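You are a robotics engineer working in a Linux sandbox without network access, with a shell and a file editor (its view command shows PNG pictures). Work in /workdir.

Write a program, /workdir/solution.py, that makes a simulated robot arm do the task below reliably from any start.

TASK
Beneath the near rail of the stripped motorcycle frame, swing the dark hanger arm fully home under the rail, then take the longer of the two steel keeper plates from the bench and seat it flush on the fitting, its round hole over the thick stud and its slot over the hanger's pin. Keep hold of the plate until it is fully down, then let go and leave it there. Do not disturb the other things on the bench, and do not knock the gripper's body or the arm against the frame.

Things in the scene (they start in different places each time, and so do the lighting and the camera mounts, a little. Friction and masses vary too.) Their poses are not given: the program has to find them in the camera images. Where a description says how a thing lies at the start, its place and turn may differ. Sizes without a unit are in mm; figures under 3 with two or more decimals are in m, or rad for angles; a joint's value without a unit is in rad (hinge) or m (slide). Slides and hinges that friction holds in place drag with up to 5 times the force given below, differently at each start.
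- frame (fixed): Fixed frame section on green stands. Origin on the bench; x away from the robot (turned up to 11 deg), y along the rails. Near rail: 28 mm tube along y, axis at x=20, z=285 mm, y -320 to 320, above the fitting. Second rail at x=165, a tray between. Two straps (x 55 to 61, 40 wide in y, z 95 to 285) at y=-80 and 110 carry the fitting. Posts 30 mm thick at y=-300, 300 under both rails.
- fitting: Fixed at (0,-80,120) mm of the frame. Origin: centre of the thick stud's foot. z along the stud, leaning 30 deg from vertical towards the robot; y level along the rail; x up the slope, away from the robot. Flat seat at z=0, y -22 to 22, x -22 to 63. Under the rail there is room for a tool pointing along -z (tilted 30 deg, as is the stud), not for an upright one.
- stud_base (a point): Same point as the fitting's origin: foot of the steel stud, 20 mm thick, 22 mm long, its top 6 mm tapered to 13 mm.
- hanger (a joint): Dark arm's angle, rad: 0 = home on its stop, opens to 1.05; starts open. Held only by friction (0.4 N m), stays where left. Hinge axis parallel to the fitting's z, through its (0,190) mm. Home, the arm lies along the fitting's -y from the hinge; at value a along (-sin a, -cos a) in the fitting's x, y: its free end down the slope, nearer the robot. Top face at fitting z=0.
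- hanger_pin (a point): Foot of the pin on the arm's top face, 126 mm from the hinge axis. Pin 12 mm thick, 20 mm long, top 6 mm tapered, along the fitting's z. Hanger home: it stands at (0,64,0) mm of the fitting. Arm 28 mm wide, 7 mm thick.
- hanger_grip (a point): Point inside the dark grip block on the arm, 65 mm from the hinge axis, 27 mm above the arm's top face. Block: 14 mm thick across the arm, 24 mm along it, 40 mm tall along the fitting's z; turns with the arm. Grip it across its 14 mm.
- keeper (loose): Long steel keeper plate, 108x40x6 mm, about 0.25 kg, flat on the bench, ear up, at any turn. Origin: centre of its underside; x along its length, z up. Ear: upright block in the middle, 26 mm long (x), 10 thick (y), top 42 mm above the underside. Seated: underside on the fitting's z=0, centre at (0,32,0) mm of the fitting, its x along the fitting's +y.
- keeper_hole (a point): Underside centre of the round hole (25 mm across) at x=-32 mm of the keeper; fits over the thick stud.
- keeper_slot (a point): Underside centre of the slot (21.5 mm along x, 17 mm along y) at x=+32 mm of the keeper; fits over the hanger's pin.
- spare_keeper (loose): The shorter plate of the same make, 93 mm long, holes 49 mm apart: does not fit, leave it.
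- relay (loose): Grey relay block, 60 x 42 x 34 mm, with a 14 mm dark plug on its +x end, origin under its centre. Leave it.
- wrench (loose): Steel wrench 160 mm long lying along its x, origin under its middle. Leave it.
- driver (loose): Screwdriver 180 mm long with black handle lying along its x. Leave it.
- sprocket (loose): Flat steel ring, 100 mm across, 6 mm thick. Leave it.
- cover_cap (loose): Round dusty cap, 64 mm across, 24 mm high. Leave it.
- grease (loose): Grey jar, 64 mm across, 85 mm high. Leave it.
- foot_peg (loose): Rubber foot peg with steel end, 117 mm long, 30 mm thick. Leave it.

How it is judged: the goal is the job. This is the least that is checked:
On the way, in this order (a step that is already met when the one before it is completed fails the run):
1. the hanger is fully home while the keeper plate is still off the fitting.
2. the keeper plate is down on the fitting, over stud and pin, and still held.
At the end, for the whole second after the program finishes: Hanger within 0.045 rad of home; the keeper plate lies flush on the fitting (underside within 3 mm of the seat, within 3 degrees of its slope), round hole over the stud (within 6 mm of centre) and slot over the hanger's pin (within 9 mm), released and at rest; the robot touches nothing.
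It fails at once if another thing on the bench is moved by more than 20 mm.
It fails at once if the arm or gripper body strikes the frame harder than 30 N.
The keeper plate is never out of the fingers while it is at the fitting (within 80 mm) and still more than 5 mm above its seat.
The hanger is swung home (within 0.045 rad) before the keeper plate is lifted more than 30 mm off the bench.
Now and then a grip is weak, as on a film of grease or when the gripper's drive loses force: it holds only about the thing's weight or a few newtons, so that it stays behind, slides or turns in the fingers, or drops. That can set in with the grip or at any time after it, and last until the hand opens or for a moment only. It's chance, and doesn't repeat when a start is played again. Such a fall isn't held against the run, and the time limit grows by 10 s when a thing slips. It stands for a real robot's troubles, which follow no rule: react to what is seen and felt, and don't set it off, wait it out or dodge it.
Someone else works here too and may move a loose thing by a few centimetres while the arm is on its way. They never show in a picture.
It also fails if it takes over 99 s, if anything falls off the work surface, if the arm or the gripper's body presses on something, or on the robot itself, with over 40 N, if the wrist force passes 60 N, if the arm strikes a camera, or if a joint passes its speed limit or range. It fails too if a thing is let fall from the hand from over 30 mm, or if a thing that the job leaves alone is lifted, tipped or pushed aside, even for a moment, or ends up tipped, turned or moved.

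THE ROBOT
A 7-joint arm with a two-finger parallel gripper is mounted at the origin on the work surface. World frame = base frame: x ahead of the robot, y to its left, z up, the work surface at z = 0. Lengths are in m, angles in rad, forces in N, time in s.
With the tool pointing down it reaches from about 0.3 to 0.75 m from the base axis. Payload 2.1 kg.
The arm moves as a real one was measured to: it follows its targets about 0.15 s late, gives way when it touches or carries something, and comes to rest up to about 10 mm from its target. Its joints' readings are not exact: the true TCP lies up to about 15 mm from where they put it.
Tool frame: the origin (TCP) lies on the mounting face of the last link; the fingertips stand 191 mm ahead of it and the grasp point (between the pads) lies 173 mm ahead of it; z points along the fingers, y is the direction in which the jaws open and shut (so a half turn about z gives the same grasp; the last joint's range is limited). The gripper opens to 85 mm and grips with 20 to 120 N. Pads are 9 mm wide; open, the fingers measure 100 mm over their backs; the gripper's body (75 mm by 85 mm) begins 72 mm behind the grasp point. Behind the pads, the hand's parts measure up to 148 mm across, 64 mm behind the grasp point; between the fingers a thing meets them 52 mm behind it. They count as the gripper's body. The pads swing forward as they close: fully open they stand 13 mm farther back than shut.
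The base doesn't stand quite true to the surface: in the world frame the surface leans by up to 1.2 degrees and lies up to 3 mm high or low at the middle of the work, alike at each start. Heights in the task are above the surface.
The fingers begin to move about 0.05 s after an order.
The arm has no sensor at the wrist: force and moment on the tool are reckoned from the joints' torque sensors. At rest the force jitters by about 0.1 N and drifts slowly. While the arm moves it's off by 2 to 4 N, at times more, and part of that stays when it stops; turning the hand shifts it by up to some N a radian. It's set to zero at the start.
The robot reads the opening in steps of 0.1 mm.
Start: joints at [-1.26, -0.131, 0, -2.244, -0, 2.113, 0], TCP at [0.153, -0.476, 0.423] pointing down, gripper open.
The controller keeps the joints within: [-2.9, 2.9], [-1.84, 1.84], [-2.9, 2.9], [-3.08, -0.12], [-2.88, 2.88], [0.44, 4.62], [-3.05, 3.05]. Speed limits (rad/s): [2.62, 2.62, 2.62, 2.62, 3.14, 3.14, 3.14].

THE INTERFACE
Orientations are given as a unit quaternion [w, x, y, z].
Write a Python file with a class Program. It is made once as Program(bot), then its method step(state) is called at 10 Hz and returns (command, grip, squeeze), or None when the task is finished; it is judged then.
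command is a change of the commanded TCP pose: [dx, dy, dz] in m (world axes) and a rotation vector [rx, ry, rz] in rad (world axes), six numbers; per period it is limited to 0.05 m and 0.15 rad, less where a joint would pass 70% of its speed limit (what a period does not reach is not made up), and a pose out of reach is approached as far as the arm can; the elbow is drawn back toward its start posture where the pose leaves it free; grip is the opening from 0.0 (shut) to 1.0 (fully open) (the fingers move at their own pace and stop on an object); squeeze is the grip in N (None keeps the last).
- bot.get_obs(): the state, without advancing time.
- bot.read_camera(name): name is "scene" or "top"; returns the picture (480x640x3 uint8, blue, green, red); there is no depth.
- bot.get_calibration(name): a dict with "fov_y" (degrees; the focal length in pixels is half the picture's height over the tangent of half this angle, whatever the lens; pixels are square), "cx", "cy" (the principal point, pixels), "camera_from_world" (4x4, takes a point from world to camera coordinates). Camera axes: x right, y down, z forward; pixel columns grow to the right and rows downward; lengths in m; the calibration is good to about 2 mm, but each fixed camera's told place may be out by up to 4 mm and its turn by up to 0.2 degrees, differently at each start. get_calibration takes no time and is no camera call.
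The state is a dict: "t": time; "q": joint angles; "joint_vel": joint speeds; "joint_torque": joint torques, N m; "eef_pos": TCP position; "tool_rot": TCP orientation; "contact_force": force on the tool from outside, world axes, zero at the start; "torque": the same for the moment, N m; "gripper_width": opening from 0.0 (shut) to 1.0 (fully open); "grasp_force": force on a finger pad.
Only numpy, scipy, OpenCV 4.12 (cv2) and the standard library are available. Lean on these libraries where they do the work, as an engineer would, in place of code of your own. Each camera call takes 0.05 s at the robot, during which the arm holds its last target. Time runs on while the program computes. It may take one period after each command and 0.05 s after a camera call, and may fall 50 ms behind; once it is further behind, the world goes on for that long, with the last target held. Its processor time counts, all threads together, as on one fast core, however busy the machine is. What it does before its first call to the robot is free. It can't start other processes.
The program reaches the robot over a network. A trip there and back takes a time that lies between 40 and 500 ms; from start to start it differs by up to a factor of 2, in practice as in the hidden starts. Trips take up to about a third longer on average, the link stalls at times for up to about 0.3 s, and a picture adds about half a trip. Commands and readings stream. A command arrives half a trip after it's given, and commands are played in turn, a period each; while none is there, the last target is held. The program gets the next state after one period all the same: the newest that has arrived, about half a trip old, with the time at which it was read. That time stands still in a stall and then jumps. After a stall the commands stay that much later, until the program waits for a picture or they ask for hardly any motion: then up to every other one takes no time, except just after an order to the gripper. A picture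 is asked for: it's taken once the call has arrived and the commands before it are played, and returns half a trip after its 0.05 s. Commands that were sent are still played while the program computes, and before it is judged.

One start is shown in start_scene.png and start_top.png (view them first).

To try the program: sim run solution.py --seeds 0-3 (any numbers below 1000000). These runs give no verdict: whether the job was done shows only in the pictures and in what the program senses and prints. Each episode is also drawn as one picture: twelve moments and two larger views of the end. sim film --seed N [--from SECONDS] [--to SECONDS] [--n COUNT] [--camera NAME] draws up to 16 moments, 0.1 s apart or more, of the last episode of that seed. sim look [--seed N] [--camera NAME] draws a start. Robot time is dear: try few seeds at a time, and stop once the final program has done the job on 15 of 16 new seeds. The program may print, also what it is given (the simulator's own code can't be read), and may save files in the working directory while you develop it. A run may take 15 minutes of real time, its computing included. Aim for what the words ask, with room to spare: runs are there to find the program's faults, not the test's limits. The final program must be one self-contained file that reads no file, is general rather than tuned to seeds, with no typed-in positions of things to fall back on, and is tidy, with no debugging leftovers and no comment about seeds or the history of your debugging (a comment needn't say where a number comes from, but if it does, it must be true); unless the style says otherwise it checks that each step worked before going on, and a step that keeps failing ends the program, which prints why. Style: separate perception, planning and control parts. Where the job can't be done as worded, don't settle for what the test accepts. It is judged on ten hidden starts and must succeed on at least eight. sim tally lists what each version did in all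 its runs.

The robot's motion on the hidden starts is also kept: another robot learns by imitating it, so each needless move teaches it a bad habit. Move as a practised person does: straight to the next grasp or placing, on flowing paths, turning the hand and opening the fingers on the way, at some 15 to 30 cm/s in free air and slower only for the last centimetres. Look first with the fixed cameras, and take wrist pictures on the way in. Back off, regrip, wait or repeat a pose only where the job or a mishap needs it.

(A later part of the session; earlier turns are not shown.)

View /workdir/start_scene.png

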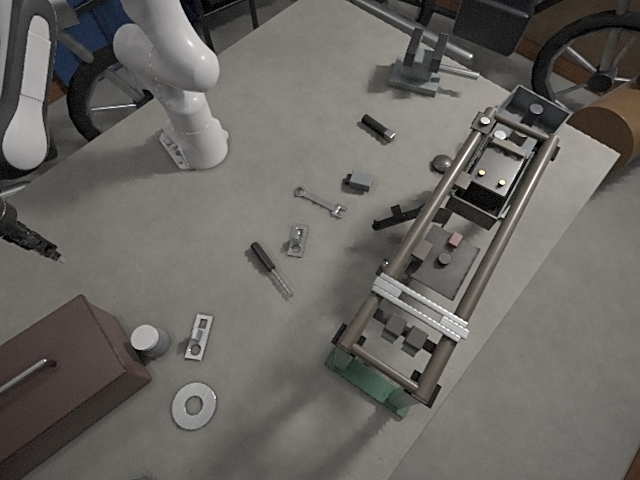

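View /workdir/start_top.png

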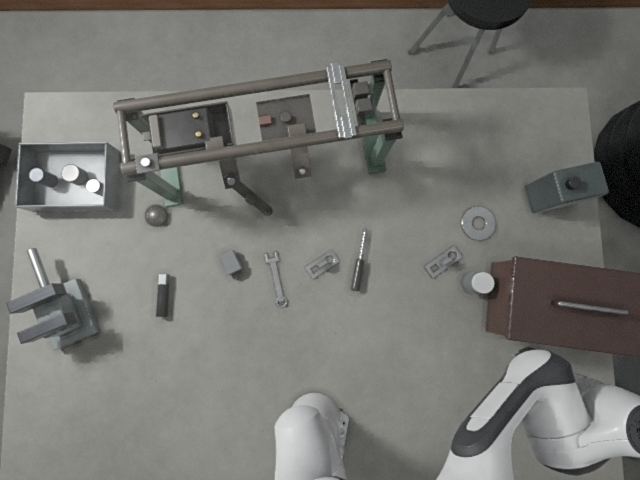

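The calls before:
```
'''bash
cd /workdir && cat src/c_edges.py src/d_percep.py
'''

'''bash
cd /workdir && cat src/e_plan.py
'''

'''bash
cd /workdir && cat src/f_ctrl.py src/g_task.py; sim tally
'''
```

```text


# ----------------------------------------------------------------------------------------------
# Perception: models are fitted to the edges in the two fixed cameras' pictures
# ----------------------------------------------------------------------------------------------

class Camera:
    def __init__(self, calibration):
        self.focal = 240 / np.tan(calibration["fov_y"] * DEG / 2)
        self.centre = np.array([calibration["cx"], calibration["cy"]])
        self.told = np.array(calibration["camera_from_world"], float)
        self.correct(np.zeros(6))

    def correct(self, error):
        """Allow for an error in the told place and turn."""
        self.from_world = pose(error[:3], error[3:]) @ self.told
        self.eye = -self.from_world[:3, :3].T @ self.from_world[:3, 3]

    def project(self, points):
        local = apply(self.from_world, points)
        return self.focal * local[..., :2] / local[..., 2:] + self.centre

    def back_project(self, pixel, plane, height):
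        """The point at a height above a plane that shows at the pixel, in the plane's coordinates."""
        T = inverse(self.from_world @ plane)
        ray = T[:3, :3] @ np.append((pixel - self.centre) / self.focal, 1)
        return T[:3, 3] + ray * (height - T[2, 3]) / ray[2]


def edge_field(grey, floor=3.0):
    """Per pixel, how clearly a step or a thin line shows, as cosine and sine of twice its normal."""
    dx, dy = (cv2.Sobel(grey, -1, *order, ksize=1, scale=0.5) for order in ((1, 0), (0, 1)))
    dxx, dyy = (cv2.Sobel(grey, -1, *order, ksize=1, scale=0.8) for order in ((2, 0), (0, 2)))
    dxy = cv2.Sobel(dx, -1, 0, 1, ksize=1, scale=0.4)
    xx, yy, xy = dx * dx + dxx * dxx + dxy * dxy, dy * dy + dyy * dyy + dxy * dxy, dx * dy + dxy * (dxx + dyy)
    total = xx + yy + floor ** 2
    return cv2.merge([(xx - yy) / total, 2 * xy / total])


def doubled(normals):
    x, y = normals[..., 0], normals[..., 1]
    return np.stack([x * x - y * y, 2 * x * y], -1)


class Picture:
    """A camera's picture, and the joint readings when it was taken."""

    def __init__(self, camera, image, q):
        self.camera, self.image, self.q = camera, image, q
        sharp = cv2.cvtColor(image, cv2.COLOR_BGR2GRAY).astype(np.float32)
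        self.grey = cv2.GaussianBlur(sharp, (0, 0), 0.7)
        self.gradient = cv2.merge([cv2.Sobel(self.grey, -1, 1, 0, ksize=1, scale=0.5),
                                   cv2.Sobel(self.grey, -1, 0, 1, ksize=1, scale=0.5)])
        self.field = edge_field(cv2.GaussianBlur(sharp, (0, 0), 0.55))

    def slope(self, pixels, normals):
        """Grey levels per pixel along the normals, for a two-dimensional array of pixels."""
        gradient = cv2.remap(self.gradient, pixels.astype(np.float32), None, cv2.INTER_LINEAR)
        return gradient[..., 0] * normals[..., 0] + gradient[..., 1] * normals[..., 1]


class Edges:
    """The points of a body's edges that one picture should show, and where it does show them."""

    def __init__(self, picture, T, points, across, occluders=(), backdrops=(), dark=False, contrast=6.0):
        """Points behind occluders, or behind or before backdrops, are left out. dark: darker inside."""
        self.picture, self.dark, self.contrast = picture, dark, contrast
        seen = np.ones(len(points), bool)
        for bodies, behind_too in ((occluders, False), (backdrops, True)):
            for body, placed in bodies:
                to_body = inverse(placed)
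                eye = apply(to_body, picture.camera.eye)
                for side in (-3 * MM, 3 * MM):
                    seen &= ~body.hides(apply(to_body @ T, points + side * across), eye, behind_too)
        self.points, self.across = points[seen], across[seen]
        self.found = self.normals = np.zeros((0, 2))
        self.weights = np.zeros(0)

    def __len__(self):
        return len(self.points)

    def place(self, T):
        """Pixels and picture normals with the body at T."""
        pixels = self.picture.camera.project(apply(T, self.points))
        beside = self.picture.camera.project(apply(T, self.points + MM * self.across))
        return pixels, unit(beside - pixels)

    def response(self, pixels, normals):
        slope = self.picture.slope(pixels, normals)
        return np.maximum(slope, 0) if self.dark else np.abs(slope)

    def alignment(self, poses):
        """How well the picture's edges run along the model's, -1 to 1: a row of points for each pose."""
        if not len(self):
            return np.zeros((len(poses), 0))
        pixels, normals = self.place(np.asarray(poses))
        field = cv2.remap(self.picture.field, pixels.astype(np.float32), None, cv2.INTER_LINEAR)
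        return np.einsum("pnk,pnk->pn", field, doubled(normals))

    def support(self, T, shifts=((0.0, 0.0),)):
        """How many of the points lie on an edge, for each shift in the picture."""
        if not len(self):
            return np.zeros(len(shifts))
        pixels, normals = self.place(T)
        response = self.response(pixels + np.asarray(shifts)[:, None], normals)
        return (response / (response + self.contrast)).sum(axis=1)

    def match(self, T, reach):
        """Find the edge within reach pixels of each point."""
        if not len(self):
            return
        pixels, self.normals = self.place(T)
        offsets = np.linspace(-reach, reach, 41)
        response = self.response(pixels[:, None] + offsets[:, None] * self.normals[:, None],
                                 self.normals[:, None])
        response = cv2.GaussianBlur(response, (0, 1), 0.3 / (offsets[1] - offsets[0]))
        peaks = np.zeros_like(response)
        middle = response[:, 1:-1]
        peaks[:, 1:-1] = middle * ((middle >= response[:, :-2]) & (middle >= response[:, 2:]))
        best = (peaks * np.exp(-(offsets / reach) ** 2)).argmax(axis=1)
        strength = peaks[np.arange(len(best)), best]
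        self.found = pixels + offsets[best, None] * self.normals
        self.weights = strength / (strength + self.contrast)

    def misses(self, T):
        """Weighted distances to the matched edges, in pixels, with outliers flattened."""
        pixels = self.picture.camera.project(apply(T, self.points))
        miss = np.sum((pixels - self.found) * self.normals, axis=1)
        return self.weights * np.sign(miss) * 0.7 * np.sqrt(np.log1p((miss / 0.7) ** 2))


def fit(edges, poses_of, start, mean, spread, reaches):
    """Fit parameters to the edges, given their mean and spread beforehand.

    poses_of maps the parameters to a body pose for each set of edges. The spread is a vector of
    standard deviations or a covariance's Cholesky factor; the factor after the fit is returned too.
    """
    spread = np.diag(spread) if np.ndim(spread) == 1 else spread

    def residuals(z):
        return np.concatenate([e.misses(T) for e, T in zip(edges, poses_of(mean + spread @ z))] + [z])

    z = np.linalg.solve(spread, start - mean)
    for reach in reaches:
        for e, T in zip(edges, poses_of(mean + spread @ z)):
            e.match(T, reach)
        result = least_squares(lambda step: residuals(z + step), 0 * z, method="lm", max_nfev=4, ftol=1e-3)
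        z = z + result.x
    covariance = spread @ inverse(result.jac.T @ result.jac) @ spread.T
    return mean + spread @ z, np.linalg.cholesky(covariance)


def pixel_shifts(reach):
    steps = np.arange(-reach, reach + 0.5)
    return np.stack(np.meshgrid(steps, steps), -1).reshape(-1, 2)


def outline_edges(picture, body, T, occluders=(), backdrops=(), dark=False, spacing=4 * MM):
    eye = apply(inverse(T), picture.camera.eye)
    return Edges(picture, T, *body.outline(eye, spacing, dark), occluders, backdrops, dark, 10.0 if dark else 6.0)


def plate_edges(picture, body, T, occluders):
    eye = apply(inverse(T), picture.camera.eye)
    return Edges(picture, T, *body.lines(eye, 3 * MM), occluders, contrast=4.0)


def best_of(edges, poses_of, trials):
    """The trial parameters with the best mean alignment, marked down where few points show; and that score."""
    poses = zip(*map(poses_of, trials))
    scores = np.concatenate([e.alignment(stack) for e, stack in zip(edges, poses)], axis=1)
    scores = scores.sum(axis=1) / (scores.shape[1] + 10)
    return np.array(trials[scores.argmax()]), scores.max()


def agreement(edges, poses):
    return best_of(edges, lambda _: poses, [None])[1]


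def hole_evidence(pictures, poses, occluders):
    """Positive if the keeper's -x end looks rounder than its +x end: about 0.5 for each clear view."""
    evidence = 0.0
    for picture, T in zip(pictures, poses):
        for sign, shapes in zip((1, -1), END_SHAPES):
            hole, slot = edges = [plate_edges(picture, shape, T, occluders) for shape in shapes]
            if len(hole) and len(slot):
                round_fit, square_fit = (np.average(e.alignment([T])[0], weights=1.2 - e.across[:, 0] ** 2) for e in edges)
                evidence += sign * (round_fit - square_fit) * min(len(hole), len(slot)) / 25
    return evidence


class Perception:
    """Keeps the estimates of the bench, frame, hanger and keeper, and of the errors of cameras and joints."""

    def __init__(self, calibrations):
        self.cameras = {name: Camera(c) for name, c in calibrations.items()}
        self.bench = self.frame = self.hanger_angle = None
        self.joint_errors, self.joint_spread = np.zeros(7), np.eye(7) * 0.6 * DEG
        self.keeper, self.hole_belief = None, 0.0
        self.pictures, self.opening = [], None

    def take_in(self, shots, opening):
        """shots gives each camera's image and the joint readings that go with it."""
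        self.pictures = [Picture(camera, *shots[name]) for name, camera in self.cameras.items()]
        self.opening = opening

    def arm(self, q):
        return ArmPose(q + self.joint_errors)

    def _robot_bodies(self):
        return robot_bodies(self.arm(self.pictures[-1].q), self.opening)

    def fixed_bodies(self):
        return [(FRAME, self.frame), (HANGER, hanger_pose(self.frame, self.hanger_angle))]

    def find_frame(self):
        """Place the frame by its red block and rails, then fit it, the bench and the cameras."""
        top = self.pictures[0]
        blue, green, red = cv2.split(cv2.GaussianBlur(top.image.astype(np.float32), (0, 0), 1.5))
        redness = red - green - np.abs(green - blue)
        redness -= cv2.blur(redness, (31, 31))
        redness = cv2.GaussianBlur(redness, (0, 0), 2)
        rows, columns = np.nonzero(redness == cv2.dilate(redness, np.ones((21, 21))))
        guesses = []
        for k in np.argsort(-redness[rows, columns])[:3]:
            block = top.camera.back_project(np.array([columns[k], rows[k]]), np.eye(4), RED_BLOCK[2])
            edges = outline_edges(top, FRAME_OUTLINE, pose(block - RED_BLOCK), spacing=10 * MM)
            for yaw in np.arange(-14, 14.1, 0.5) * DEG:
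                x, y, _ = block - apply(planar(0, 0, yaw), RED_BLOCK)
                guesses.append((edges.support(planar(x, y, yaw), pixel_shifts(1)).max() / len(edges), x, y, yaw))
        told = np.r_[max(guesses)[1:], np.zeros(15)]
        middle = pose((told[0], told[1], 0))

        def bench_of(p):
            return middle @ pose((0, 0, p[3]), (p[4], p[5], 0)) @ inverse(middle)

        def poses_of(p):
            for picture, error in zip(self.pictures, p[6:].reshape(2, 6)):
                picture.camera.correct(error)
            return [bench_of(p) @ planar(*p[:3])] * 2

        T = poses_of(told)[0]
        edges = [outline_edges(p, FRAME_OUTLINE, T, [(FRAME_FILLING, T)], spacing=6 * MM) for p in self.pictures]
        spread = np.r_[0.05, 0.05, 0.1, 3 * MM, 0.6 * DEG, 0.6 * DEG, ([3 * MM] * 3 + [0.15 * DEG] * 3) * 2]
        start, shifts = told.copy(), pixel_shifts(7)
        for e, error in zip(edges, start[6:].reshape(2, 6)):
            right, down = shifts[e.support(T, shifts).argmax()] / e.picture.camera.focal
            error[3:5] = -down, right
        best, _ = fit(edges, poses_of, start, told, spread, (2.5, 2, 1.5))
        self.bench, self.frame = bench_of(best), poses_of(best)[0]
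        return agreement(edges, poses_of(best)) > 0.4

    def find_hanger(self):
        """The hanger's angle, or None if too little of it shows."""
        occluders = [(FRAME, self.frame)] + self._robot_bodies()

        def edges_at(angle):
            return [outline_edges(p, HANGER, hanger_pose(self.frame, angle), occluders, (), True, 3 * MM)
                    for p in self.pictures]

        def poses_of(p):
            return [hanger_pose(self.frame, p[0])] * 2

        sweeps = [best_of(edges_at(rough), poses_of, rough + np.arange(-0.1, 0.1, 0.02)[:, None])
                  for rough in np.arange(0, HANGER_OPEN + 0.2, 0.2)]
        start = max(sweeps, key=lambda sweep: sweep[1])[0]
        edges = edges_at(start[0])
        best, _ = fit(edges, poses_of, start, start, [0.1], (2, 1.5))
        return best[0] if agreement(edges, poses_of(best)) > 0.3 else None

    def find_hand(self):
        """Refine the joints' errors from the gripper's outline and the wrist's dark cap."""
        dark_parts, tips = gripper_bodies(round(self.opening / MM))
        edges = []
        for picture in self.pictures:
            arm = self.arm(picture.q)
            occluders = arm.links() + [(tips, arm.tool), (FRAME, self.frame)]
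            edges += [outline_edges(picture, dark_parts, arm.tool, occluders, self.fixed_bodies()[1:], True),
                      outline_edges(picture, WRIST_CAP, arm.wrist, dark=True)]

        def poses_of(errors):
            arms = [ArmPose(picture.q + errors) for picture in self.pictures]
            return [T for arm in arms for T in (arm.tool, arm.wrist)]

        spread = np.linalg.cholesky(self.joint_spread @ self.joint_spread.T + np.eye(7) * (0.1 * DEG) ** 2)
        trials = self.joint_errors + np.r_[np.zeros((1, 7)), np.random.default_rng(0).normal(size=(60, 7))] @ spread.T
        start = max(trials, key=lambda errors: sum(e.support(T)[0] for e, T in zip(edges, poses_of(errors))))
        best, spread = fit(edges, poses_of, start, self.joint_errors, spread, (6, 3, 2, 1.5))
        if agreement(edges, poses_of(best)) < 0.4:
            return False
        self.joint_errors, self.joint_spread = best, spread
        return True

    def _plate_candidates(self, xs, ys, occluders, count):
        """Poses on the bench, within xs and ys, where the edges look most like a plate."""
        cell = 2.5 * MM
        grid = np.stack(np.broadcast_arrays(np.arange(xs[0] - 0.06, xs[1] + 0.06, cell)[None],
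                                            np.arange(ys[0] - 0.06, ys[1] + 0.06, cell)[:, None], 4 * MM), -1)
        field = 0
        for picture in self.pictures:
            hidden = np.zeros(picture.grey.shape, np.uint8)
            for body, T in occluders:
                for corners in body.solids:
                    pixels = picture.camera.project(apply(T, corners)).round().astype(np.int32)
                    cv2.fillConvexPoly(hidden, cv2.convexHull(pixels), 1)
            pixels = picture.camera.project(apply(self.bench, grid)).astype(np.float32)
            seen = 1 - cv2.remap(cv2.dilate(hidden, np.ones((3, 3))), pixels, None, cv2.INTER_NEAREST)
            field = field + edge_field(cv2.remap(picture.grey, pixels, None, cv2.INTER_LINEAR)) * seen[..., None]
        yaws, maps = np.arange(0, 180, 7.5) * DEG, []
        for yaw in yaws:
            fits = []
            for body in (KEEPER, SPARE):
                marks = body.marks[body.marks[:, 0, 2] < PLATE_TOP]
                points, index = sample_segments(marks[:, 0], marks[:, 1], cell)
                along = unit(marks[:, 1] - marks[:, 0])[index]
                weights = np.where(np.abs(along[:, :1]) > 0.8, 0.4, 1.0)
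                template = np.zeros((49, 49, 2), np.float32)
                for turn in (planar(0, 0, yaw), planar(0, 0, yaw + np.pi)):
                    column, row = (apply(turn, points)[:, :2] / cell + 24).round().astype(int).T
                    np.add.at(template, (row, column), -doubled(apply(turn, along)) * weights / weights.sum())
                fits.append(cv2.matchTemplate(field, template, cv2.TM_CCORR))
            maps.append(np.maximum(*fits))
        score, turn = np.max(maps, axis=0), np.argmax(maps, axis=0)
        rows, columns = np.nonzero(score == cv2.dilate(score, np.ones((15, 15))))
        order = np.argsort(-score[rows, columns])[:count]
        return [self.bench @ planar(*grid[r + 24, c + 24, :2], yaws[turn[r, c]])
                for r, c in zip(rows[order], columns[order])]

    def _fit_plate(self, body, start, occluders):
        def poses_of(p):
            return [start @ planar(*p)] * 2

        edges = [plate_edges(p, body, start, occluders) for p in self.pictures]
        trials = list(product(np.arange(-8, 9, 2) * MM, (-2.5 * MM, 0, 2.5 * MM), (-5 * DEG, 0, 5 * DEG)))
        first, _ = best_of(edges, poses_of, trials)
        best, _ = fit(edges, poses_of, first, first, [5 * MM, 5 * MM, 5 * DEG], (2.5, 1.8, 1.2))
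        return agreement(edges, poses_of(best)), poses_of(best)[0]

    def find_keeper(self, near=None, within=0.07):
        """Look for the long plate lying ear up on the bench, near a place or anywhere in reach."""
        occluders = self.fixed_bodies() + self._robot_bodies()
        if near is None:
            candidates = self._plate_candidates((0.25, 0.72), (-0.48, 0.48), occluders, 5)
        else:
            candidates = self._plate_candidates(*(near[:2, None] + (-within, within)), occluders, 2)
        if self.keeper is not None:
            candidates.append(self.keeper)
        best_score, best = 0.42, None
        for candidate in candidates:
            starts = [candidate, candidate @ HALF_TURN]
            score, T = max((self._fit_plate(KEEPER, s, occluders) for s in starts), key=lambda f: f[0])
            expected = self.keeper is not None and np.linalg.norm(T[:3, 3] - self.keeper[:3, 3]) < 0.06
            if score > best_score and all(self._fit_plate(SPARE, s, occluders)[0] < score + 0.05 * expected
                                          for s in starts):
                best_score, best = score, T
        if best is None:
            return False
        belief = hole_evidence(self.pictures, [best] * 2, occluders)
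        if self.keeper is not None:
            belief += self.hole_belief * (best[:3, 0] @ self.keeper[:3, 0]) ** 3
        if belief < 0:
            best = self._fit_plate(KEEPER, best @ HALF_TURN, occluders)[1]
        self.keeper, self.hole_belief = best, min(abs(belief), 1.0)
        return True

    def _fit_loose_keeper(self, carriers, expected, guess, occluders):
        """Fit the keeper's pose relative to a carrier's pose in each picture, starting off expected by guess."""
        def relative(p):
            return expected @ EAR @ pose(p[:3], p[3:]) @ inverse(EAR)

        def poses_of(p):
            return [carrier @ relative(p) for carrier in carriers]

        edges = [plate_edges(p, KEEPER, T, occluders) for p, T in zip(self.pictures, poses_of(guess))]
        steps = product(np.arange(-8, 9, 2) * MM, [0], (-3 * MM, 0, 3 * MM), [0], (-3 * DEG, 0, 3 * DEG), [0])
        start, _ = best_of(edges, poses_of, guess + np.array(list(steps)))
        spread = [6 * MM, 1 * MM, 2 * MM, 1 * DEG, 2 * DEG, 1.5 * DEG]
        best, _ = fit(edges, poses_of, start, guess, spread, (2, 1.5, 1.2))
        return agreement(edges, poses_of(best)), relative(best)

    def find_held_keeper(self, expected):
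        """The keeper's pose in the hand, where it may have slid or turned between the pads; or None."""
        hands = [self.arm(picture.q).hand for picture in self.pictures]
        occluders = self.fixed_bodies() + self._robot_bodies()
        score, found = self._fit_loose_keeper(hands, expected, np.zeros(6), occluders)
        NOTE('held', score)
        if score < 0.5:
            for drop in np.array([0, 8, 16]) * MM:
                for turn in np.array([0, -10, 10, -20, 20, -32, 32]) * DEG:
                    other = self._fit_loose_keeper(hands, expected, np.array([0, 0, -drop, 0, turn, 0]), occluders)
                    if other[0] > score + 0.02:
                        score, found = other
        evidence = hole_evidence(self.pictures, [hand @ found for hand in hands], occluders)
        NOTE('held', score, evidence, self.hole_belief, difference(inverse(expected) @ found, np.eye(4)) * ([1e3] * 3 + [1 / DEG] * 3))
        if score < 0.36:
            return None
        belief = self.hole_belief + evidence
        self.hole_belief = min(abs(belief), 1.0)
        return found if belief > 0 else found @ HALF_TURN

    def keeper_is_seated(self):
        occluders = self.fixed_bodies() + self._robot_bodies()
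        score, found = self._fit_loose_keeper([self.frame] * 2, SEATED, np.zeros(6), occluders)
        NOTE('seated', score, difference(inverse(SEATED) @ found, np.eye(4)) * ([1e3] * 3 + [1 / DEG] * 3))
        return score > 0.33 and np.linalg.norm(found[:3, 3] - SEATED[:3, 3]) < 6 * MM
```

```text


# ----------------------------------------------------------------------------------------------
# Planning: grasps, viewpoints and smooth paths of the grasp point that keep clear of the frame
# ----------------------------------------------------------------------------------------------

PERIOD = 0.1
OPENING = 36 * MM                   # of the jaws whenever they are empty
FREE_SPEED, NEAR_SPEED, SEATING_SPEED = 0.28, 0.09, 0.035
TURN_SPEED = 1.3
PLANNED_JOINT_SPEEDS = 0.45 * JOINT_SPEEDS
ACCELERATION = 0.7
CLEARANCE = 12 * MM
POSTURE_PULL = np.array([0, 1, 1, 1, 1, 1, 0]) * 0.06      # per period
DOWNWARD = pose(rotvec=(np.pi, 0, 0))
HALF_TURNS = (np.eye(4), HALF_TURN)
UP = np.array([0, 0, 1.0])


def surface_points(solids, spacing=15 * MM):
    ends = Body(solids).ends
    points = np.r_[sample_segments(ends[:, 0], ends[:, 1], spacing)[0], ends[:, 0], ends[:, 1]]
    return points[np.unique((points / (spacing / 2)).round(), axis=0, return_index=True)[1]]


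HAND_POINTS = apply(inverse(GRASP_POINT), surface_points(
    LAST_LINK.solids + [cylinder((0, 0, -185), (0, 0, -55), 46), cylinder((0, 0, 0), (0, 0, 62), 42),
                        np.r_[box((-20, 20), (-67, 67), (68, 82)), box((-20, 20), (-51, 51), (128,))],
                        box((-11, 11), (-32, 32), (128, 166)), box((-7, 7), (-25, 25), (166, 191))]))
BODY_POINTS = HAND_POINTS[HAND_POINTS[:, 2] < -30 * MM]       # the hand without its fingertips
WRIST_POINTS = surface_points(WRIST.solids, 25 * MM)
FOREARM_POINTS = surface_points(FOREARM.solids, 30 * MM)
KEEPER_POINTS = surface_points([box((-54, 54), (-20, 20), (0, 6))])


def backed_off(T, distance):
    """A hand pose drawn back along its fingers."""
    return T @ pose((0, 0, -distance))


def shifted(T, shift):
    return pose(shift) @ T


def lifted(T):
    """A hand pose just high enough to carry the keeper over its neighbours."""
    return shifted(T, 0.035 * unit(UP - T[:3, 2]))


def to_coordinates(T, spin_near):
    """A hand pose as position, tilt from the vertical, and spin about the fingers."""
    tilt = unit(np.cross((0, 0, -1), T[:3, 2])) * np.arccos(np.clip(-T[2, 2], -1, 1))
    upright = pose(rotvec=-tilt) @ T
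    spin = np.arctan2(upright[1, 0], upright[0, 0])
    return np.r_[T[:3, 3], tilt[:2], spin_near + (spin - spin_near + np.pi) % (2 * np.pi) - np.pi]


def from_coordinates(c):
    return pose(c[:3], (c[3], c[4], 0)) @ planar(0, 0, c[5]) @ DOWNWARD


class Path(NamedTuple):
    poses: list             # of the hand, a period apart
    q: np.ndarray           # joint angles expected at the end
    clearance: float        # least distance from frame and hanger
    cost: float             # periods, and more for ending with the wrist near its limits


class Planner:
    def __init__(self, world, rest_posture):
        self.world, self.rest_posture = world, rest_posture

    def _joints_along(self, q, poses, durations):
        """The arm along hand poses, the elbow drawn to its rest posture as the robot's controller does."""
        def toward(arm, T, drift):
            J = arm.jacobian(arm.hand)
            miss = difference(T, arm.hand) - J @ drift
            return ArmPose(arm.q + drift + J.T @ np.linalg.solve(J @ J.T + 3e-4 * np.eye(6), miss))

        arms = [ArmPose(q)]
        for T, duration in zip(poses, durations):
            arm = toward(arms[-1], T, np.zeros(7))
            periods = max(duration, np.abs((arm.q - arms[-1].q) / PLANNED_JOINT_SPEEDS).max()) / PERIOD
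            arms.append(toward(arm, T, min(periods, 4) * POSTURE_PULL * (self.rest_posture - arm.q)))
        return arms[1:]

    def _clearance(self, points):
        points = apply(inverse(self.world.frame), points)
        points = points[(points[:, 0] > -0.16) & (points[:, 2] < 0.36)]
        in_hanger = apply(inverse(hanger_pose(np.eye(4), self.world.hanger_angle)), points)
        return min(FRAME.distance(points[points[:, 0] > -0.07]).min(initial=0.04),
                   HANGER.distance(in_hanger).min(initial=0.04))

    def path(self, q, start, legs, load=None):
        """Time a chain of Bezier legs, each a list of further control poses and a top speed.

        load is the keeper's pose in the hand, if it is carried. Returns None if the joints can't follow.
        """
        first = to_coordinates(start, 0.0)
        for winding in (0, 1):
            coordinates, limits, last = [first], [], first
            for controls, speed in legs:
                knots = [last]
                for T in controls:
                    knots.append(to_coordinates(T, knots[-1][5]))
                    turn = knots[-1][5] - knots[-2][5]
                    if winding and abs(turn) > 60 * DEG:
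                        knots[-1][5] -= np.sign(turn) * 2 * np.pi
                count = int(np.abs(np.diff(knots, axis=0) / ([0.025] * 3 + [0.2] * 3)).max(axis=1).sum()) + 4
                coordinates += list(BPoly(np.array(knots)[:, None], [0, 1])(np.linspace(0, 1, count + 1)[1:]))
                limits += [speed] * count
                last = knots[-1]
            steps = np.diff(coordinates, axis=0)
            lengths = np.maximum(np.linalg.norm(steps[:, :3], axis=1),
                                 np.linalg.norm(steps[:, 3:], axis=1) * FREE_SPEED / TURN_SPEED)
            arms = self._joints_along(q, map(from_coordinates, coordinates), np.r_[0.3, lengths / limits])
            joints = np.array([arm.q for arm in arms])
            slack = np.minimum(joints - JOINT_RANGE[:, 0], JOINT_RANGE[:, 1] - joints)
            if (slack >= np.minimum(slack[0], [0.1, 0.1, 0.1, 0.04, 0.1, 0.1, 0.15]) - 0.01).all():
                break
        else:
            return None
        points = []
        for arm in arms:
            near_end = min(np.linalg.norm(arm.hand[:3, 3] - end[:3]) for end in (first, last)) < 0.05
            points += [apply(arm.hand, BODY_POINTS if near_end else HAND_POINTS),
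                       apply(arm.wrist, WRIST_POINTS), apply(arm.forearm, FOREARM_POINTS)]
            if load is not None and np.linalg.norm(arm.hand[:3, 3] - start[:3, 3]) > 0.04:
                points.append(apply(arm.hand @ load, KEEPER_POINTS))
        clearance = self._clearance(np.concatenate(points))
        poses = self._timed(coordinates, lengths, joints, limits)
        return Path(poses, joints[-1], clearance, len(poses) + 80 * max(0.0, 0.6 - slack[-1, [4, 6]].min()))

    @staticmethod
    def _timed(coordinates, lengths, joints, limits):
        lengths = np.maximum(lengths, np.abs(np.diff(joints, axis=0) / PLANNED_JOINT_SPEEDS).max(axis=1) * FREE_SPEED)
        along = np.r_[0, np.cumsum(lengths + 1e-6)]
        s = np.linspace(0, along[-1], 150)
        caps = np.interp(s, along[1:], limits)
        caps[[0, -1]] = 0
        speeds = np.sqrt((caps ** 2 + 2 * ACCELERATION * np.abs(s[:, None] - s)).min(axis=1))
        times = np.r_[0, np.cumsum(2 * np.diff(s) / (speeds[1:] + speeds[:-1]))]
        ticks = np.linspace(0, times[-1], int(np.ceil(times[-1] / PERIOD)) + 1)[1:]
        return [from_coordinates(c) for c in PchipInterpolator(along, coordinates)(np.interp(ticks, times, s))]

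    def transfer(self, q, start, goal, leave=0.0, arrive=0.0, load=None):
        """A flowing path that first backs straight off by leave, or lifts its load, and ends with a straight arrive.

        It swings out from the frame no more than its clearance needs.
        """
        outward = -self.world.frame[:3, 0]
        left, entry = backed_off(start, leave) if load is None else lifted(start), backed_off(goal, arrive)
        leaves = leave > 0 or load is not None
        span = np.linalg.norm(entry[:3, 3] - left[:3, 3])
        best = None
        for detour in (0.0, 0.04, 0.09, 0.16):
            handles = []
            for T, straight in ((left, leaves), (entry, arrive > 0)):
                handle = backed_off(T, min(0.35 * span, 0.04) * straight)
                depth, _, height = apply(inverse(self.world.frame), handle[:3, 3])
                under_frame = detour > 0 and depth > -0.09
                lift = max(0.0, min(0.08 if under_frame else 0.13, 0.03 + 0.7 * span) - height)
                handles.append(shifted(handle, outward * detour + UP * lift))
            legs = ([([left], 2 * NEAR_SPEED)] * leaves + [(handles + [entry], FREE_SPEED)]
                    + [([goal], NEAR_SPEED)] * (arrive > 0))
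            path = self.path(q, start, legs, load)
            if path and (best is None or path.clearance > best.clearance + 2 * MM):
                best = path
            if best and best.clearance > CLEARANCE or span < 0.05:
                break
        return best

    def hanger_approach(self, q, start, leave):
        """The path to a viewpoint above the grip block, and the hand's pose in the hanger for the swing.

        Leaning the hand towards the hinge helps where the wrist would be straight or the elbow folded.
        """
        options = []
        for lean, half_turn in product((0.0, 18 * DEG), HALF_TURNS):
            grip = pose(HANGER_GRIP, (-lean, 0, 0)) @ planar(0, 0, 90 * DEG) @ DOWNWARD @ half_turn
            arc = [hanger_pose(self.world.frame, angle) @ grip for angle in np.linspace(self.world.hanger_angle, 0, 3)]
            above = backed_off(arc[0], 0.06)
            approach = self.transfer(q, start, above, leave)
            swing = approach and self.path(approach.q, above, [([T], NEAR_SPEED) for T in arc])
            if swing and approach.clearance > CLEARANCE / 2:
                cost = approach.cost + swing.cost + 3 * abs(swing.q[6]) + 4 * (lean > 0)
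                options.append((cost, approach, grip))
        return min(options, key=lambda option: option[0])[1:] if options else (None, None)

    def keeper_grasps(self, keeper):
        """Hand poses on the ear that clear the frame, the most upright first, in pairs a half turn apart."""
        leans = sorted(((pitch * DEG, roll * DEG) for pitch in (0, -15, 15, -28, 28, -40, 40, -50, 50)
                        for roll in (0, -10, 10, -20, 20, -30, 30, -40, 40)),
                       key=lambda lean: abs(lean[0]) + 2.2 * abs(lean[1]))
        tight = []
        for pitch, roll in leans:
            tips = PLATE_TOP + 5 * MM + 7 * MM * abs(np.sin(pitch)) + (OPENING / 2 + 5 * MM) * abs(np.sin(roll))
            middle = (tips + 42 * MM) / 2
            lean = pose((0, 0, middle), (roll, 0, 0)) @ pose(rotvec=(0, pitch, 0)) @ DOWNWARD
            grasp = keeper @ backed_off(lean, FINGERTIP - (middle - tips) / -lean[2, 2])
            pair = [grasp @ half_turn for half_turn in HALF_TURNS]
            gaps = [self._clearance(apply(T, HAND_POINTS)) for T in pair]
            if max(gaps) < 2 * MM:
                continue
            for k, T in enumerate(pair):
                later = np.r_[apply(lifted(T), HAND_POINTS), apply(backed_off(T, 0.04), HAND_POINTS)]
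                seated = apply(self.over_seat(pinched(keeper, T), 0.0), BODY_POINTS)
                gaps[k] = min(gaps[k], self._clearance(later), self._clearance(seated) + CLEARANCE / 2)
            if max(gaps) > CLEARANCE:
                yield [T for T, gap in zip(pair, gaps) if gap > CLEARANCE]
            else:
                tight += zip(gaps, pair)
        yield from ([T] for gap, T in sorted(tight, key=lambda t: -t[0])[:6] if gap > 2 * MM)

    def showing_pose(self, in_hand):
        """The hand pose at which both cameras see the held keeper, just short of the fitting."""
        return self.world.frame @ SEATED @ pose((0, 20 * MM, 56 * MM)) @ inverse(in_hand)

    def carry(self, q, start, in_hand):
        return self.transfer(q, start, self.showing_pose(in_hand), load=in_hand)

    def pick(self, q, start, keeper, leave):
        """The grasp on the keeper from which it can be carried to the fitting soonest, and the path to it."""
        options = []
        for pair in islice(self.keeper_grasps(keeper), 6):
            for grasp in pair:
                reach = self.transfer(q, start, grasp, leave, 0.035)
                onward = reach and self.carry(reach.q, grasp, pinched(keeper, grasp))
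                if onward:
                    shortfall = max(0.0, 0.7 * CLEARANCE - min(reach.clearance, onward.clearance))
                    options.append((shortfall, reach.cost + onward.cost, grasp, reach))
            if any(option[0] == 0 for option in options):
                break
        options = [option for option in options if option[0] < 0.7 * CLEARANCE]
        return min(options, key=lambda option: option[:2])[2:] if options else (None, None)

    def to_viewpoint(self, q, start, leave, grasp, q_at_grasp, keeper):
        """The path to the hand pose nearest the grasp's approach that leaves the keeper in the cameras' view."""
        outward, sideways = -self.world.frame[:3, 0], self.world.frame[:3, 1]
        spots = apply(keeper, KEEPER_POINTS * (1.2, 1.5, 1))
        eyes = [camera.eye for camera in self.world.cameras.values()]

        def in_view(bodies, eye):
            return ~np.any([body.hides(apply(inverse(T), spots), apply(inverse(T), eye)) for body, T in bodies], axis=0)

        open_to = [in_view(self.world.fixed_bodies(), eye) for eye in eyes]
        options = []
        for out, side in ((0, 0), (0.04, 0), (0.02, 0.05), (0.02, -0.05), (0.08, 0), (0.05, 0.09), (0.05, -0.09),
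                          (0.12, 0), (0.1, 0.12), (0.1, -0.12)):
            T = shifted(backed_off(grasp, 0.07), out * outward + side * sideways)
            T[2, 3] = max(T[2, 3], keeper[2, 3] + (0.125 if out else 0.08))
            strays = side * T[1, 3] > 0 and abs(T[1, 3]) > 0.33
            if strays or self._clearance(apply(T, HAND_POINTS)) < 1.5 * CLEARANCE:
                continue
            robot = robot_bodies(self._joints_along(q_at_grasp, [T], [0.0])[0], OPENING)
            shares = [np.mean(clear & in_view(robot, eye)) for clear, eye in zip(open_to, eyes)]
            options.append((max(shares) + 0.3 * min(shares), T))
            if options[-1][0] > 0.85:
                break
        paths = (self.transfer(q, start, T, leave) for _, T in sorted(options, key=lambda option: -option[0]))
        return next((path for path in paths if path and path.clearance > CLEARANCE / 2), None)

    def standing_back(self, start, place):
        """A hand pose from which the arm hides little of the bench around a place."""
        side = place[1] - np.copysign(0.2, place[1])
        return from_coordinates(np.r_[self.world.frame[0, 3] - 0.22, side, 0.2, 0, 0, to_coordinates(start, 0)[5]])

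    def over_seat(self, in_hand, height, offset=(0, 0)):
        return self.world.frame @ SEATED @ pose((*offset, height)) @ inverse(in_hand)

    def lining_up(self, q, start, in_hand):
        """From the showing pose onto the stud's axis, and down it to just above the stud."""
        bend = [self.over_seat(in_hand, height * MM) for height in (52, 42)]
        return self.path(q, start, [(bend, NEAR_SPEED), ([self.over_seat(in_hand, 26 * MM)], SEATING_SPEED)])


def pinched(keeper, hand):
    """The keeper's pose in the hand once the jaws have squared its ear up between them."""
    T = inverse(hand) @ keeper
    centred = T @ EAR
    across = np.array([0, np.sign(T[1, 1]), 0])
    square = Rotation.align_vectors([across], [T[:3, 1]])[0].as_rotvec()
    return displaced(centred, np.r_[0, -centred[1, 3], 0, square]) @ inverse(EAR)
```

```text


# ----------------------------------------------------------------------------------------------
# Control: brings the soft arm's true grasp point onto the wanted poses
# ----------------------------------------------------------------------------------------------

TOOL_STIFFNESS = np.diag([750.0] * 3 + [15.0] * 3)
JOINT_STIFFNESS = np.diag([40.0, 30, 50, 25, 35, 25, 10])
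JOINT_FRICTION = np.array([0.25, 1.0, 0.25, 0.6, 0.5, 0.5, 0.3])
LAG = 4                             # periods from a command to the reading that shows it
SQUEEZE = 70.0
KEEPER_WEIGHT = 2.5


class Servo:
    """Turns wanted hand poses into commands.

    Joint friction and known loads are offset through a model of the arm's compliance; what remains
    is learnt from the readings during slow, free motion.
    """

    def __init__(self, world, state):
        self.world, self.state = world, None
        self.sense(state)
        self.commanded = ArmPose(state["q"]).tool
        self.grip = OPENING
        self.slip = np.zeros(7)
        self.bias, self.offset = np.zeros(6), np.zeros(6)
        self.wanted = self.hand
        self.history = deque([(self.wanted, self.bias)] * (LAG + 4), LAG + 4)

    def sense(self, state):
        self.fresh = self.state is None or state["t"] > self.state["t"]
        self.state = state
        self.arm = self.world.arm(state["q"])
        self.hand, self.q = self.arm.hand, self.arm.q
        self.force = np.array(state["contact_force"])
        self.opening = state["gripper_width"] * STROKE

    def rebase(self, hand_before):
        """Carry the wanted pose along with a new estimate of where the hand is, without moving the arm."""
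        self.sense(self.state)
        self.wanted = displaced(self.wanted, difference(self.hand, hand_before))
        miss = difference(self.wanted, self.hand)
        if np.linalg.norm(miss[:3]) > 10 * MM or np.linalg.norm(miss[3:]) > 3 * DEG:
            self.wanted, self.bias = self.hand, self.bias + miss
        self.history.extend([(self.wanted, self.bias)] * self.history.maxlen)

    def _give(self):
        """How far the grasp point yields to torques at the joints, and its Jacobian."""
        at_tool, J = self.arm.jacobian(self.arm.tool), self.arm.jacobian(self.hand)
        return J @ inverse(at_tool.T @ TOOL_STIFFNESS @ at_tool + JOINT_STIFFNESS), J

    def stiffness_along(self, direction):
        give, J = self._give()
        return 1 / (direction @ (give @ J.T)[:3, :3] @ direction)

    def _learn(self):
        """Update the bias from the miss across the path; along it, the miss is mostly delay."""
        scale = np.array([1, 1, 1, 0.15, 0.15, 0.15])
        then, bias_then = self.history[-LAG]
        travel = difference(self.history[-LAG + 1][0], self.history[-LAG - 1][0]) * scale / (2 * PERIOD)
        speed = np.linalg.norm(travel)
        if self.fresh and speed < 1.2 * NEAR_SPEED:
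            miss = (difference(then, self.hand) + bias_then - self.bias) * scale
            miss -= travel * (travel @ miss) / (speed ** 2 + 0.008 ** 2)
            self.bias = self.bias + 0.25 * np.clip(miss, -6 * MM, 6 * MM) / scale

    def command(self, wanted=None, push=(0, 0, 0), learn=True):
        """One period's order: go to a hand pose, exerting a force in world axes."""
        wanted = self.wanted if wanted is None else wanted
        if learn:
            self._learn()
        give, J = self._give()
        turn = J.T @ np.linalg.solve(J @ J.T + 1e-3 * np.eye(6), difference(wanted, self.wanted))
        self.slip = np.clip(self.slip + turn / (0.4 * DEG), -1, 1)
        self.offset = give @ (JOINT_FRICTION * self.slip + J[:3].T @ push)
        self.wanted = wanted
        self.history.append((wanted, self.bias))
        reading_error = difference(ArmPose(self.state["q"]).hand, self.hand)
        target = displaced(wanted, reading_error + self.offset + self.bias) @ inverse(GRASP_POINT)
        step = difference(target, self.commanded)
        step /= max(1.0, np.linalg.norm(step[:3]) / 0.048, np.linalg.norm(step[3:]) / 0.148)
        self.commanded = displaced(self.commanded, step)
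        return step, self.grip / STROKE, SQUEEZE


# ----------------------------------------------------------------------------------------------
# The job: each step is a generator of commands that checks its own outcome
# ----------------------------------------------------------------------------------------------

TRIES = 4
TIME_ALLOWED = 92.0
BUMP = 18.0                         # N; more than this on a free path is a collision
HOME = 0.04
DOWN = 6 * MM                       # reckoned height of the keeper below which it is past stud and pin


class Mishap(Exception):
    """A step did not work, and may be tried again."""


def require(condition, otherwise):
    if not condition:
        raise Mishap(otherwise)


class Program:
    def __init__(self, bot):
        self.bot = bot
        self.world = Perception({name: bot.get_calibration(name) for name in ("top", "scene")})
        state = bot.get_obs()
        self.servo = Servo(self.world, state)
        self.planner = Planner(self.world, np.array(state["q"]))
        self.in_hand = None         # the keeper's pose in the hand while it is held
        self.last_place = None      # where to look for the keeper while it is not
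        self.leave = 0.0            # how far the fingers must back straight off before the next move
        self.surveyed = self.hanger_home = self.finished = False
        self.orders = self.job()

    def step(self, state):
        self.servo.sense(state)
        if state["t"] > TIME_ALLOWED:
            print("Stopped: out of time.")
            return None
        return next(self.orders, None)

    def next_step(self):
        if not self.surveyed:
            return self.survey
        if not self.hanger_home:
            return self.close_hanger
        return self.pick_keeper if self.in_hand is None else self.seat_keeper

    def job(self):
        failures = Counter()
        while not self.finished:
            step = self.next_step()
            try:
                yield from step()
            except Mishap as mishap:
                NOTE('MISHAP', mishap)
                failures[step] += 1
                if failures[step] == TRIES:
                    print(f"Stopped: {step.__name__} failed {TRIES} times, last because {mishap}.")
                    return
                print(f"Trying again: {mishap}.")
        print("Done: the hanger is home and the keeper is seated.")

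    # Motions that the steps share

    def weight(self):
        return UP * (0.0 if self.in_hand is None else KEEPER_WEIGHT)

    def hold(self, periods, learn=True):
        for _ in range(periods):
            yield self.servo.command(push=self.weight(), learn=learn)

    def check_grip(self):
        if self.in_hand is not None and self.servo.opening < 0.4 * EAR_THICKNESS:
            self.last_place, self.in_hand = (self.servo.hand @ self.in_hand)[:3, 3], None
            self.servo.grip, self.leave = OPENING, 0.02
            raise Mishap("the keeper slipped out of the fingers")

    def follow(self, path, settle=False):
        """Run a path; with settle, also wait until the hand has reached its end."""
        require(path, "no path within the joints' ranges was found")
        NOTE('path', len(path.poses), float(path.clearance), path.q)
        servo, unloaded = self.servo, self.servo.force
        self.leave = 0.0
        for k, T in enumerate(path.poses + path.poses[-1:] * (10 * settle)):
            if k >= len(path.poses) and np.linalg.norm(servo.hand[:3, 3] - T[:3, 3]) < 4 * MM:
                break
            yield servo.command(T, self.weight())
            self.check_grip()
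            if np.linalg.norm(servo.force - unloaded) > BUMP and k > LAG:
                yield servo.command(servo.hand, self.weight(), learn=False)
                self.leave = 0.03
                raise Mishap("the hand ran into something")
        NOTE('end', k - len(path.poses), (inverse(servo.wanted) @ servo.hand)[:3, 3] * 1e3, servo.q)

    def move(self, goal, arrive=0.0):
        path = self.planner.transfer(self.servo.q, self.servo.wanted, goal, self.leave, arrive)
        yield from self.follow(path, settle=arrive > 0)

    def take_pictures(self):
        shots = {}
        for name in self.world.cameras:
            image = self.bot.read_camera(name)
            self.servo.sense(self.bot.get_obs())
            shots[name] = image, self.servo.state["q"]
        self.world.take_in(shots, self.servo.opening)

    def look(self):
        """Take pictures once the hand has slowed, and correct its pose from them."""
        yield from self.hold(2)
        self.take_pictures()
        before = self.servo.hand
        ok = self.world.find_hand()
        self.servo.rebase(before)
        NOTE('hand', ok, difference(self.servo.hand, before)[:3] * 1e3, self.world.joint_errors / DEG, difference(self.servo.wanted, self.servo.hand) * 1e3)

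    def shut_on(self, thickness, name):
        servo = self.servo
        servo.grip, self.leave = 0.0, 0.04
        for _ in range(12):
            yield from self.hold(1, learn=False)
            if servo.state["grasp_force"] > 0.5 * SQUEEZE and servo.opening < thickness + 2 * MM:
                break
        NOTE('shut', _, servo.opening * 1e3, servo.state['grasp_force'], (inverse(servo.wanted) @ servo.hand)[:3, 3] * 1e3)
        if abs(servo.opening - thickness) > 4.5 * MM:
            yield from self.let_go()
            raise Mishap(f"the fingers did not close on {name}")

    def let_go(self):
        self.servo.grip, self.in_hand, self.leave = OPENING, None, 0.04
        for _ in range(12):
            yield from self.hold(1, learn=False)
            if self.servo.opening > 18 * MM:
                break

    # The steps

    def survey(self):
        world = self.world
        self.take_pictures()
        require(world.find_frame(), "the frame was not found")
        world.hanger_angle = world.find_hanger()
        require(world.hanger_angle is not None, "the hanger was not found")
        if world.find_keeper():
            self.last_place = world.keeper[:3, 3]
        self.surveyed = True
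        NOTE('start', world.frame[:3, 3], world.hanger_angle, self.last_place, world.hole_belief)
        yield from ()

    def close_hanger(self):
        world, servo, planner = self.world, self.servo, self.planner
        approach, grip = planner.hanger_approach(servo.q, servo.wanted, self.leave)
        yield from self.follow(approach)
        yield from self.look()
        grasp = hanger_pose(world.frame, world.hanger_angle) @ grip
        yield from self.move(grasp, arrive=0.03)
        yield from self.shut_on(BLOCK_THICKNESS, "the hanger's grip block")
        stopped_at = yield from self.swing(grip, servo.hand[:3, 3] - grasp[:3, 3])
        yield from self.let_go()
        self.hanger_home = stopped_at < 0.15
        world.hanger_angle = 0.0 if self.hanger_home else stopped_at
        require(self.hanger_home, "the hanger stuck before it was home")

    def swing(self, grip, offset):
        """Push the gripped hanger along its arc until it stands still under a rising force; gives its angle.

        offset is how far the hand, centred by the block, is reckoned to be from the planned grasp.
        """
        servo, frame, radius = self.servo, self.world.frame, -HANGER_GRIP[1]
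        to_hinge = inverse(frame @ HINGE)
        goal, recent = self.world.hanger_angle, deque(maxlen=3)

        def on_arc(angle):
            return shifted(hanger_pose(frame, angle) @ grip, offset)

        while True:
            x, y, z = apply(to_hinge, servo.hand[:3, 3] - offset)
            angle = np.arctan2(-x, -y)
            speed = np.interp(angle, (0.2, 0.5), (0.045, 0.07))
            goal -= servo.fresh * speed * PERIOD / radius
            ahead = max(goal, angle - LAG * PERIOD * speed / radius, min(angle, 0.0))
            homeward = hanger_pose(frame, ahead)[:3, 0]
            push = (ahead - goal) * radius * servo.stiffness_along(homeward)
            resistance = -servo.force @ hanger_pose(frame, angle)[:3, 0]
            NOTE('swing', angle, np.hypot(x, y), z, ahead, push, resistance, servo.force @ servo.hand[:3, :3], difference(servo.hand, on_arc(angle))[3:] / DEG, servo.opening, servo.state['grasp_force'])
            if servo.fresh:
                recent.append((angle, resistance))
            stands = recent[0][0] - angle < 0.015 and resistance - recent[0][1] > 2.5
            if stands and angle < 0.15 or np.linalg.norm(servo.force) > 46 or push > 50:
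                break
            yield servo.command(on_arc(ahead), push * homeward, learn=False)
        for share in (0.6, 0.25):
            yield servo.command(on_arc(angle), share * push * homeward, learn=False)
        return angle

    def sight_keeper(self):
        """Go to a viewpoint close to the keeper and find it there; true if it lies on the fitting."""
        world, servo, planner = self.world, self.servo, self.planner
        if world.keeper is not None and np.linalg.norm(world.keeper[:3, 3] - self.last_place) < 0.05:
            grasp, reach = planner.pick(servo.q, servo.wanted, world.keeper, self.leave)
            NOTE('grasp', reach and inverse(world.keeper) @ grasp[:, 2])
            path = reach and planner.to_viewpoint(servo.q, servo.wanted, self.leave, grasp, reach.q, world.keeper)
            if path:
                yield from self.follow(path)
                yield from self.look()
                if world.find_keeper(self.last_place):
                    return False
        place = servo.hand[:3, 3] if self.last_place is None else self.last_place
        yield from self.move(planner.standing_back(servo.wanted, place))
        yield from self.look()
        world.keeper = None
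        if world.keeper_is_seated():
            return True
        self.last_place = None
        require(world.find_keeper(), "the keeper was not found lying ear up on the bench")
        self.last_place = world.keeper[:3, 3]
        return (yield from self.sight_keeper())

    def pick_keeper(self):
        world, servo, planner = self.world, self.servo, self.planner
        on_fitting = yield from self.sight_keeper()
        angle = world.find_hanger()
        NOTE('hanger', angle, 'keeper', None if on_fitting else (world.keeper[:3, 3] - self.last_place) * 1e3, world.hole_belief)
        if angle is not None and angle > HOME and not on_fitting:
            world.hanger_angle, self.hanger_home = angle, False
            raise Mishap("the hanger is seen not to be home")
        keeper = world.frame @ SEATED if on_fitting else world.keeper
        self.last_place = keeper[:3, 3]
        _, reach = planner.pick(servo.q, servo.wanted, keeper, self.leave)
        require(reach, "no grasp on the keeper clears the frame")
        yield from self.follow(reach, settle=True)
        yield from self.shut_on(EAR_THICKNESS, "the keeper's ear")
        self.in_hand = pinched(keeper, servo.hand)
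        if on_fitting:
            yield from self.press_home(0.0)
            yield from self.release()

    def seat_keeper(self):
        world, servo, planner = self.world, self.servo, self.planner
        yield from self.follow(planner.carry(servo.q, servo.wanted, self.in_hand))
        yield from self.look()
        self.check_grip()
        seen = world.find_held_keeper(self.in_hand)
        if seen is None:
            yield from self.put_back()
            raise Mishap("the keeper had shifted too far in the fingers")
        turned_round = seen[:3, 0] @ self.in_hand[:3, 0] < 0
        self.in_hand = seen
        require(not turned_round, "the keeper is held the wrong way round")
        yield from self.follow(planner.lining_up(servo.q, servo.wanted, self.in_hand))
        for _ in range(10):
            NOTE('funnel', self.keeper_on_seat() * 1e3)
            if np.linalg.norm(self.keeper_on_seat()[:2]) < 2.5 * MM:
                break
            yield from self.hold(1)
        yield from self.press_home(26 * MM)
        yield from self.release()

    def keeper_on_seat(self):
        """Where the held keeper is reckoned to be, from its seated place."""
        return (inverse(self.world.frame @ SEATED) @ self.servo.hand @ self.in_hand)[:3, 3]

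    def press_home(self, height):
        """Lower the keeper from a height until it bears on the seat, circling if it lands on stud or pin."""
        servo = self.servo
        axis, unloaded = (self.world.frame @ SEATED)[:3, 2], servo.force
        recent, circling = deque(maxlen=3), 0
        for _ in range(70):
            self.check_grip()
            reached, pressure = self.keeper_on_seat()[2], (servo.force - unloaded) @ axis
            NOTE('seat', self.keeper_on_seat() * 1e3, height * 1e3, pressure, circling, servo.opening * 1e3, servo.state['grasp_force'])
            if servo.fresh:
                recent.append(reached)
            bears = len(recent) == 3 and recent[0] - reached < 1.2 * MM and pressure > 3
            if bears and reached < DOWN:
                return
            if reached > 2 * DOWN and (bears or circling):
                circling += 1
                height = reached - 8 * MM
            else:
                height = max(height - SEATING_SPEED * PERIOD, min(reached, 2 * DOWN) - 16 * MM, -16 * MM)
            if circling > 36:
                break
            offset = min(circling, 24) * 0.4 * MM * np.array([np.cos(0.45 * circling), np.sin(0.45 * circling)])
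            yield servo.command(self.planner.over_seat(self.in_hand, height, offset * (reached > 2 * DOWN)),
                                self.weight(), learn=reached > STUD_LENGTH + 2 * MM and not circling)
        raise Mishap("the keeper would not go down over stud and pin")

    def release(self):
        servo = self.servo
        yield servo.command(backed_off(servo.hand, -2 * MM), self.weight(), learn=False)
        yield from self.let_go()
        yield from self.move(shifted(backed_off(servo.wanted, 0.065), -0.025 * self.world.frame[:3, 0]))
        self.take_pictures()
        self.world.keeper, self.last_place = None, (self.world.frame @ SEATED)[:3, 3]
        require(self.world.keeper_is_seated(), "the keeper is not seen on its seat")
        self.finished = True

    def put_back(self):
        """Set the keeper down where it was taken from, to be gripped afresh."""
        servo = self.servo
        goal = self.world.keeper @ inverse(self.in_hand)
        yield from self.follow(self.planner.transfer(servo.q, servo.wanted, backed_off(goal, 0.035), load=self.in_hand))
        unloaded = servo.force
        for distance in np.arange(0.035, -0.02, -SEATING_SPEED * PERIOD):
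            if servo.force[2] - unloaded[2] > 6:
                break
            yield servo.command(backed_off(goal, distance), self.weight(), learn=False)
        yield servo.command(servo.hand, learn=False)
        yield from self.let_go()
version 1, probe.py: 1 runs, on seeds 0; peak wrist force 0 N, highest fall 0 mm, largest shift of a thing to be left alone 0 mm
version 2, probe.py: 15 runs, on seeds 1-15; peak wrist force 0 N, highest fall 0 mm, largest shift of a thing to be left alone 0 mm
version 3, probe.py: 11 runs, on seeds 1-11; peak wrist force 0 N, highest fall 0 mm, largest shift of a thing to be left alone 0 mm
version 4, probe2.py: 1 runs, on seeds 2; peak wrist force 3 N, highest fall 0 mm, largest shift of a thing to be left alone 0 mm
version 5, dev.py: 1 runs, on seeds 4; peak wrist force 29 N, highest fall 0 mm, largest shift of a thing to be left alone 0 mm
version 6, dev.py: 3 runs, on seeds 0,4,7; peak wrist force 31 N, highest fall 0 mm, largest shift of a thing to be left alone 0 mm
version 7, dev.py: 4 runs, on seeds 7-9,108; peak wrist force 65 N, highest fall 0 mm, largest shift of a thing to be left alone 0 mm
version 8, dev.py: 1 runs, on seeds 7; peak wrist force 67 N, highest fall 0 mm, largest shift of a thing to be left alone 0 mm
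The program as it stands hasn't run.
```

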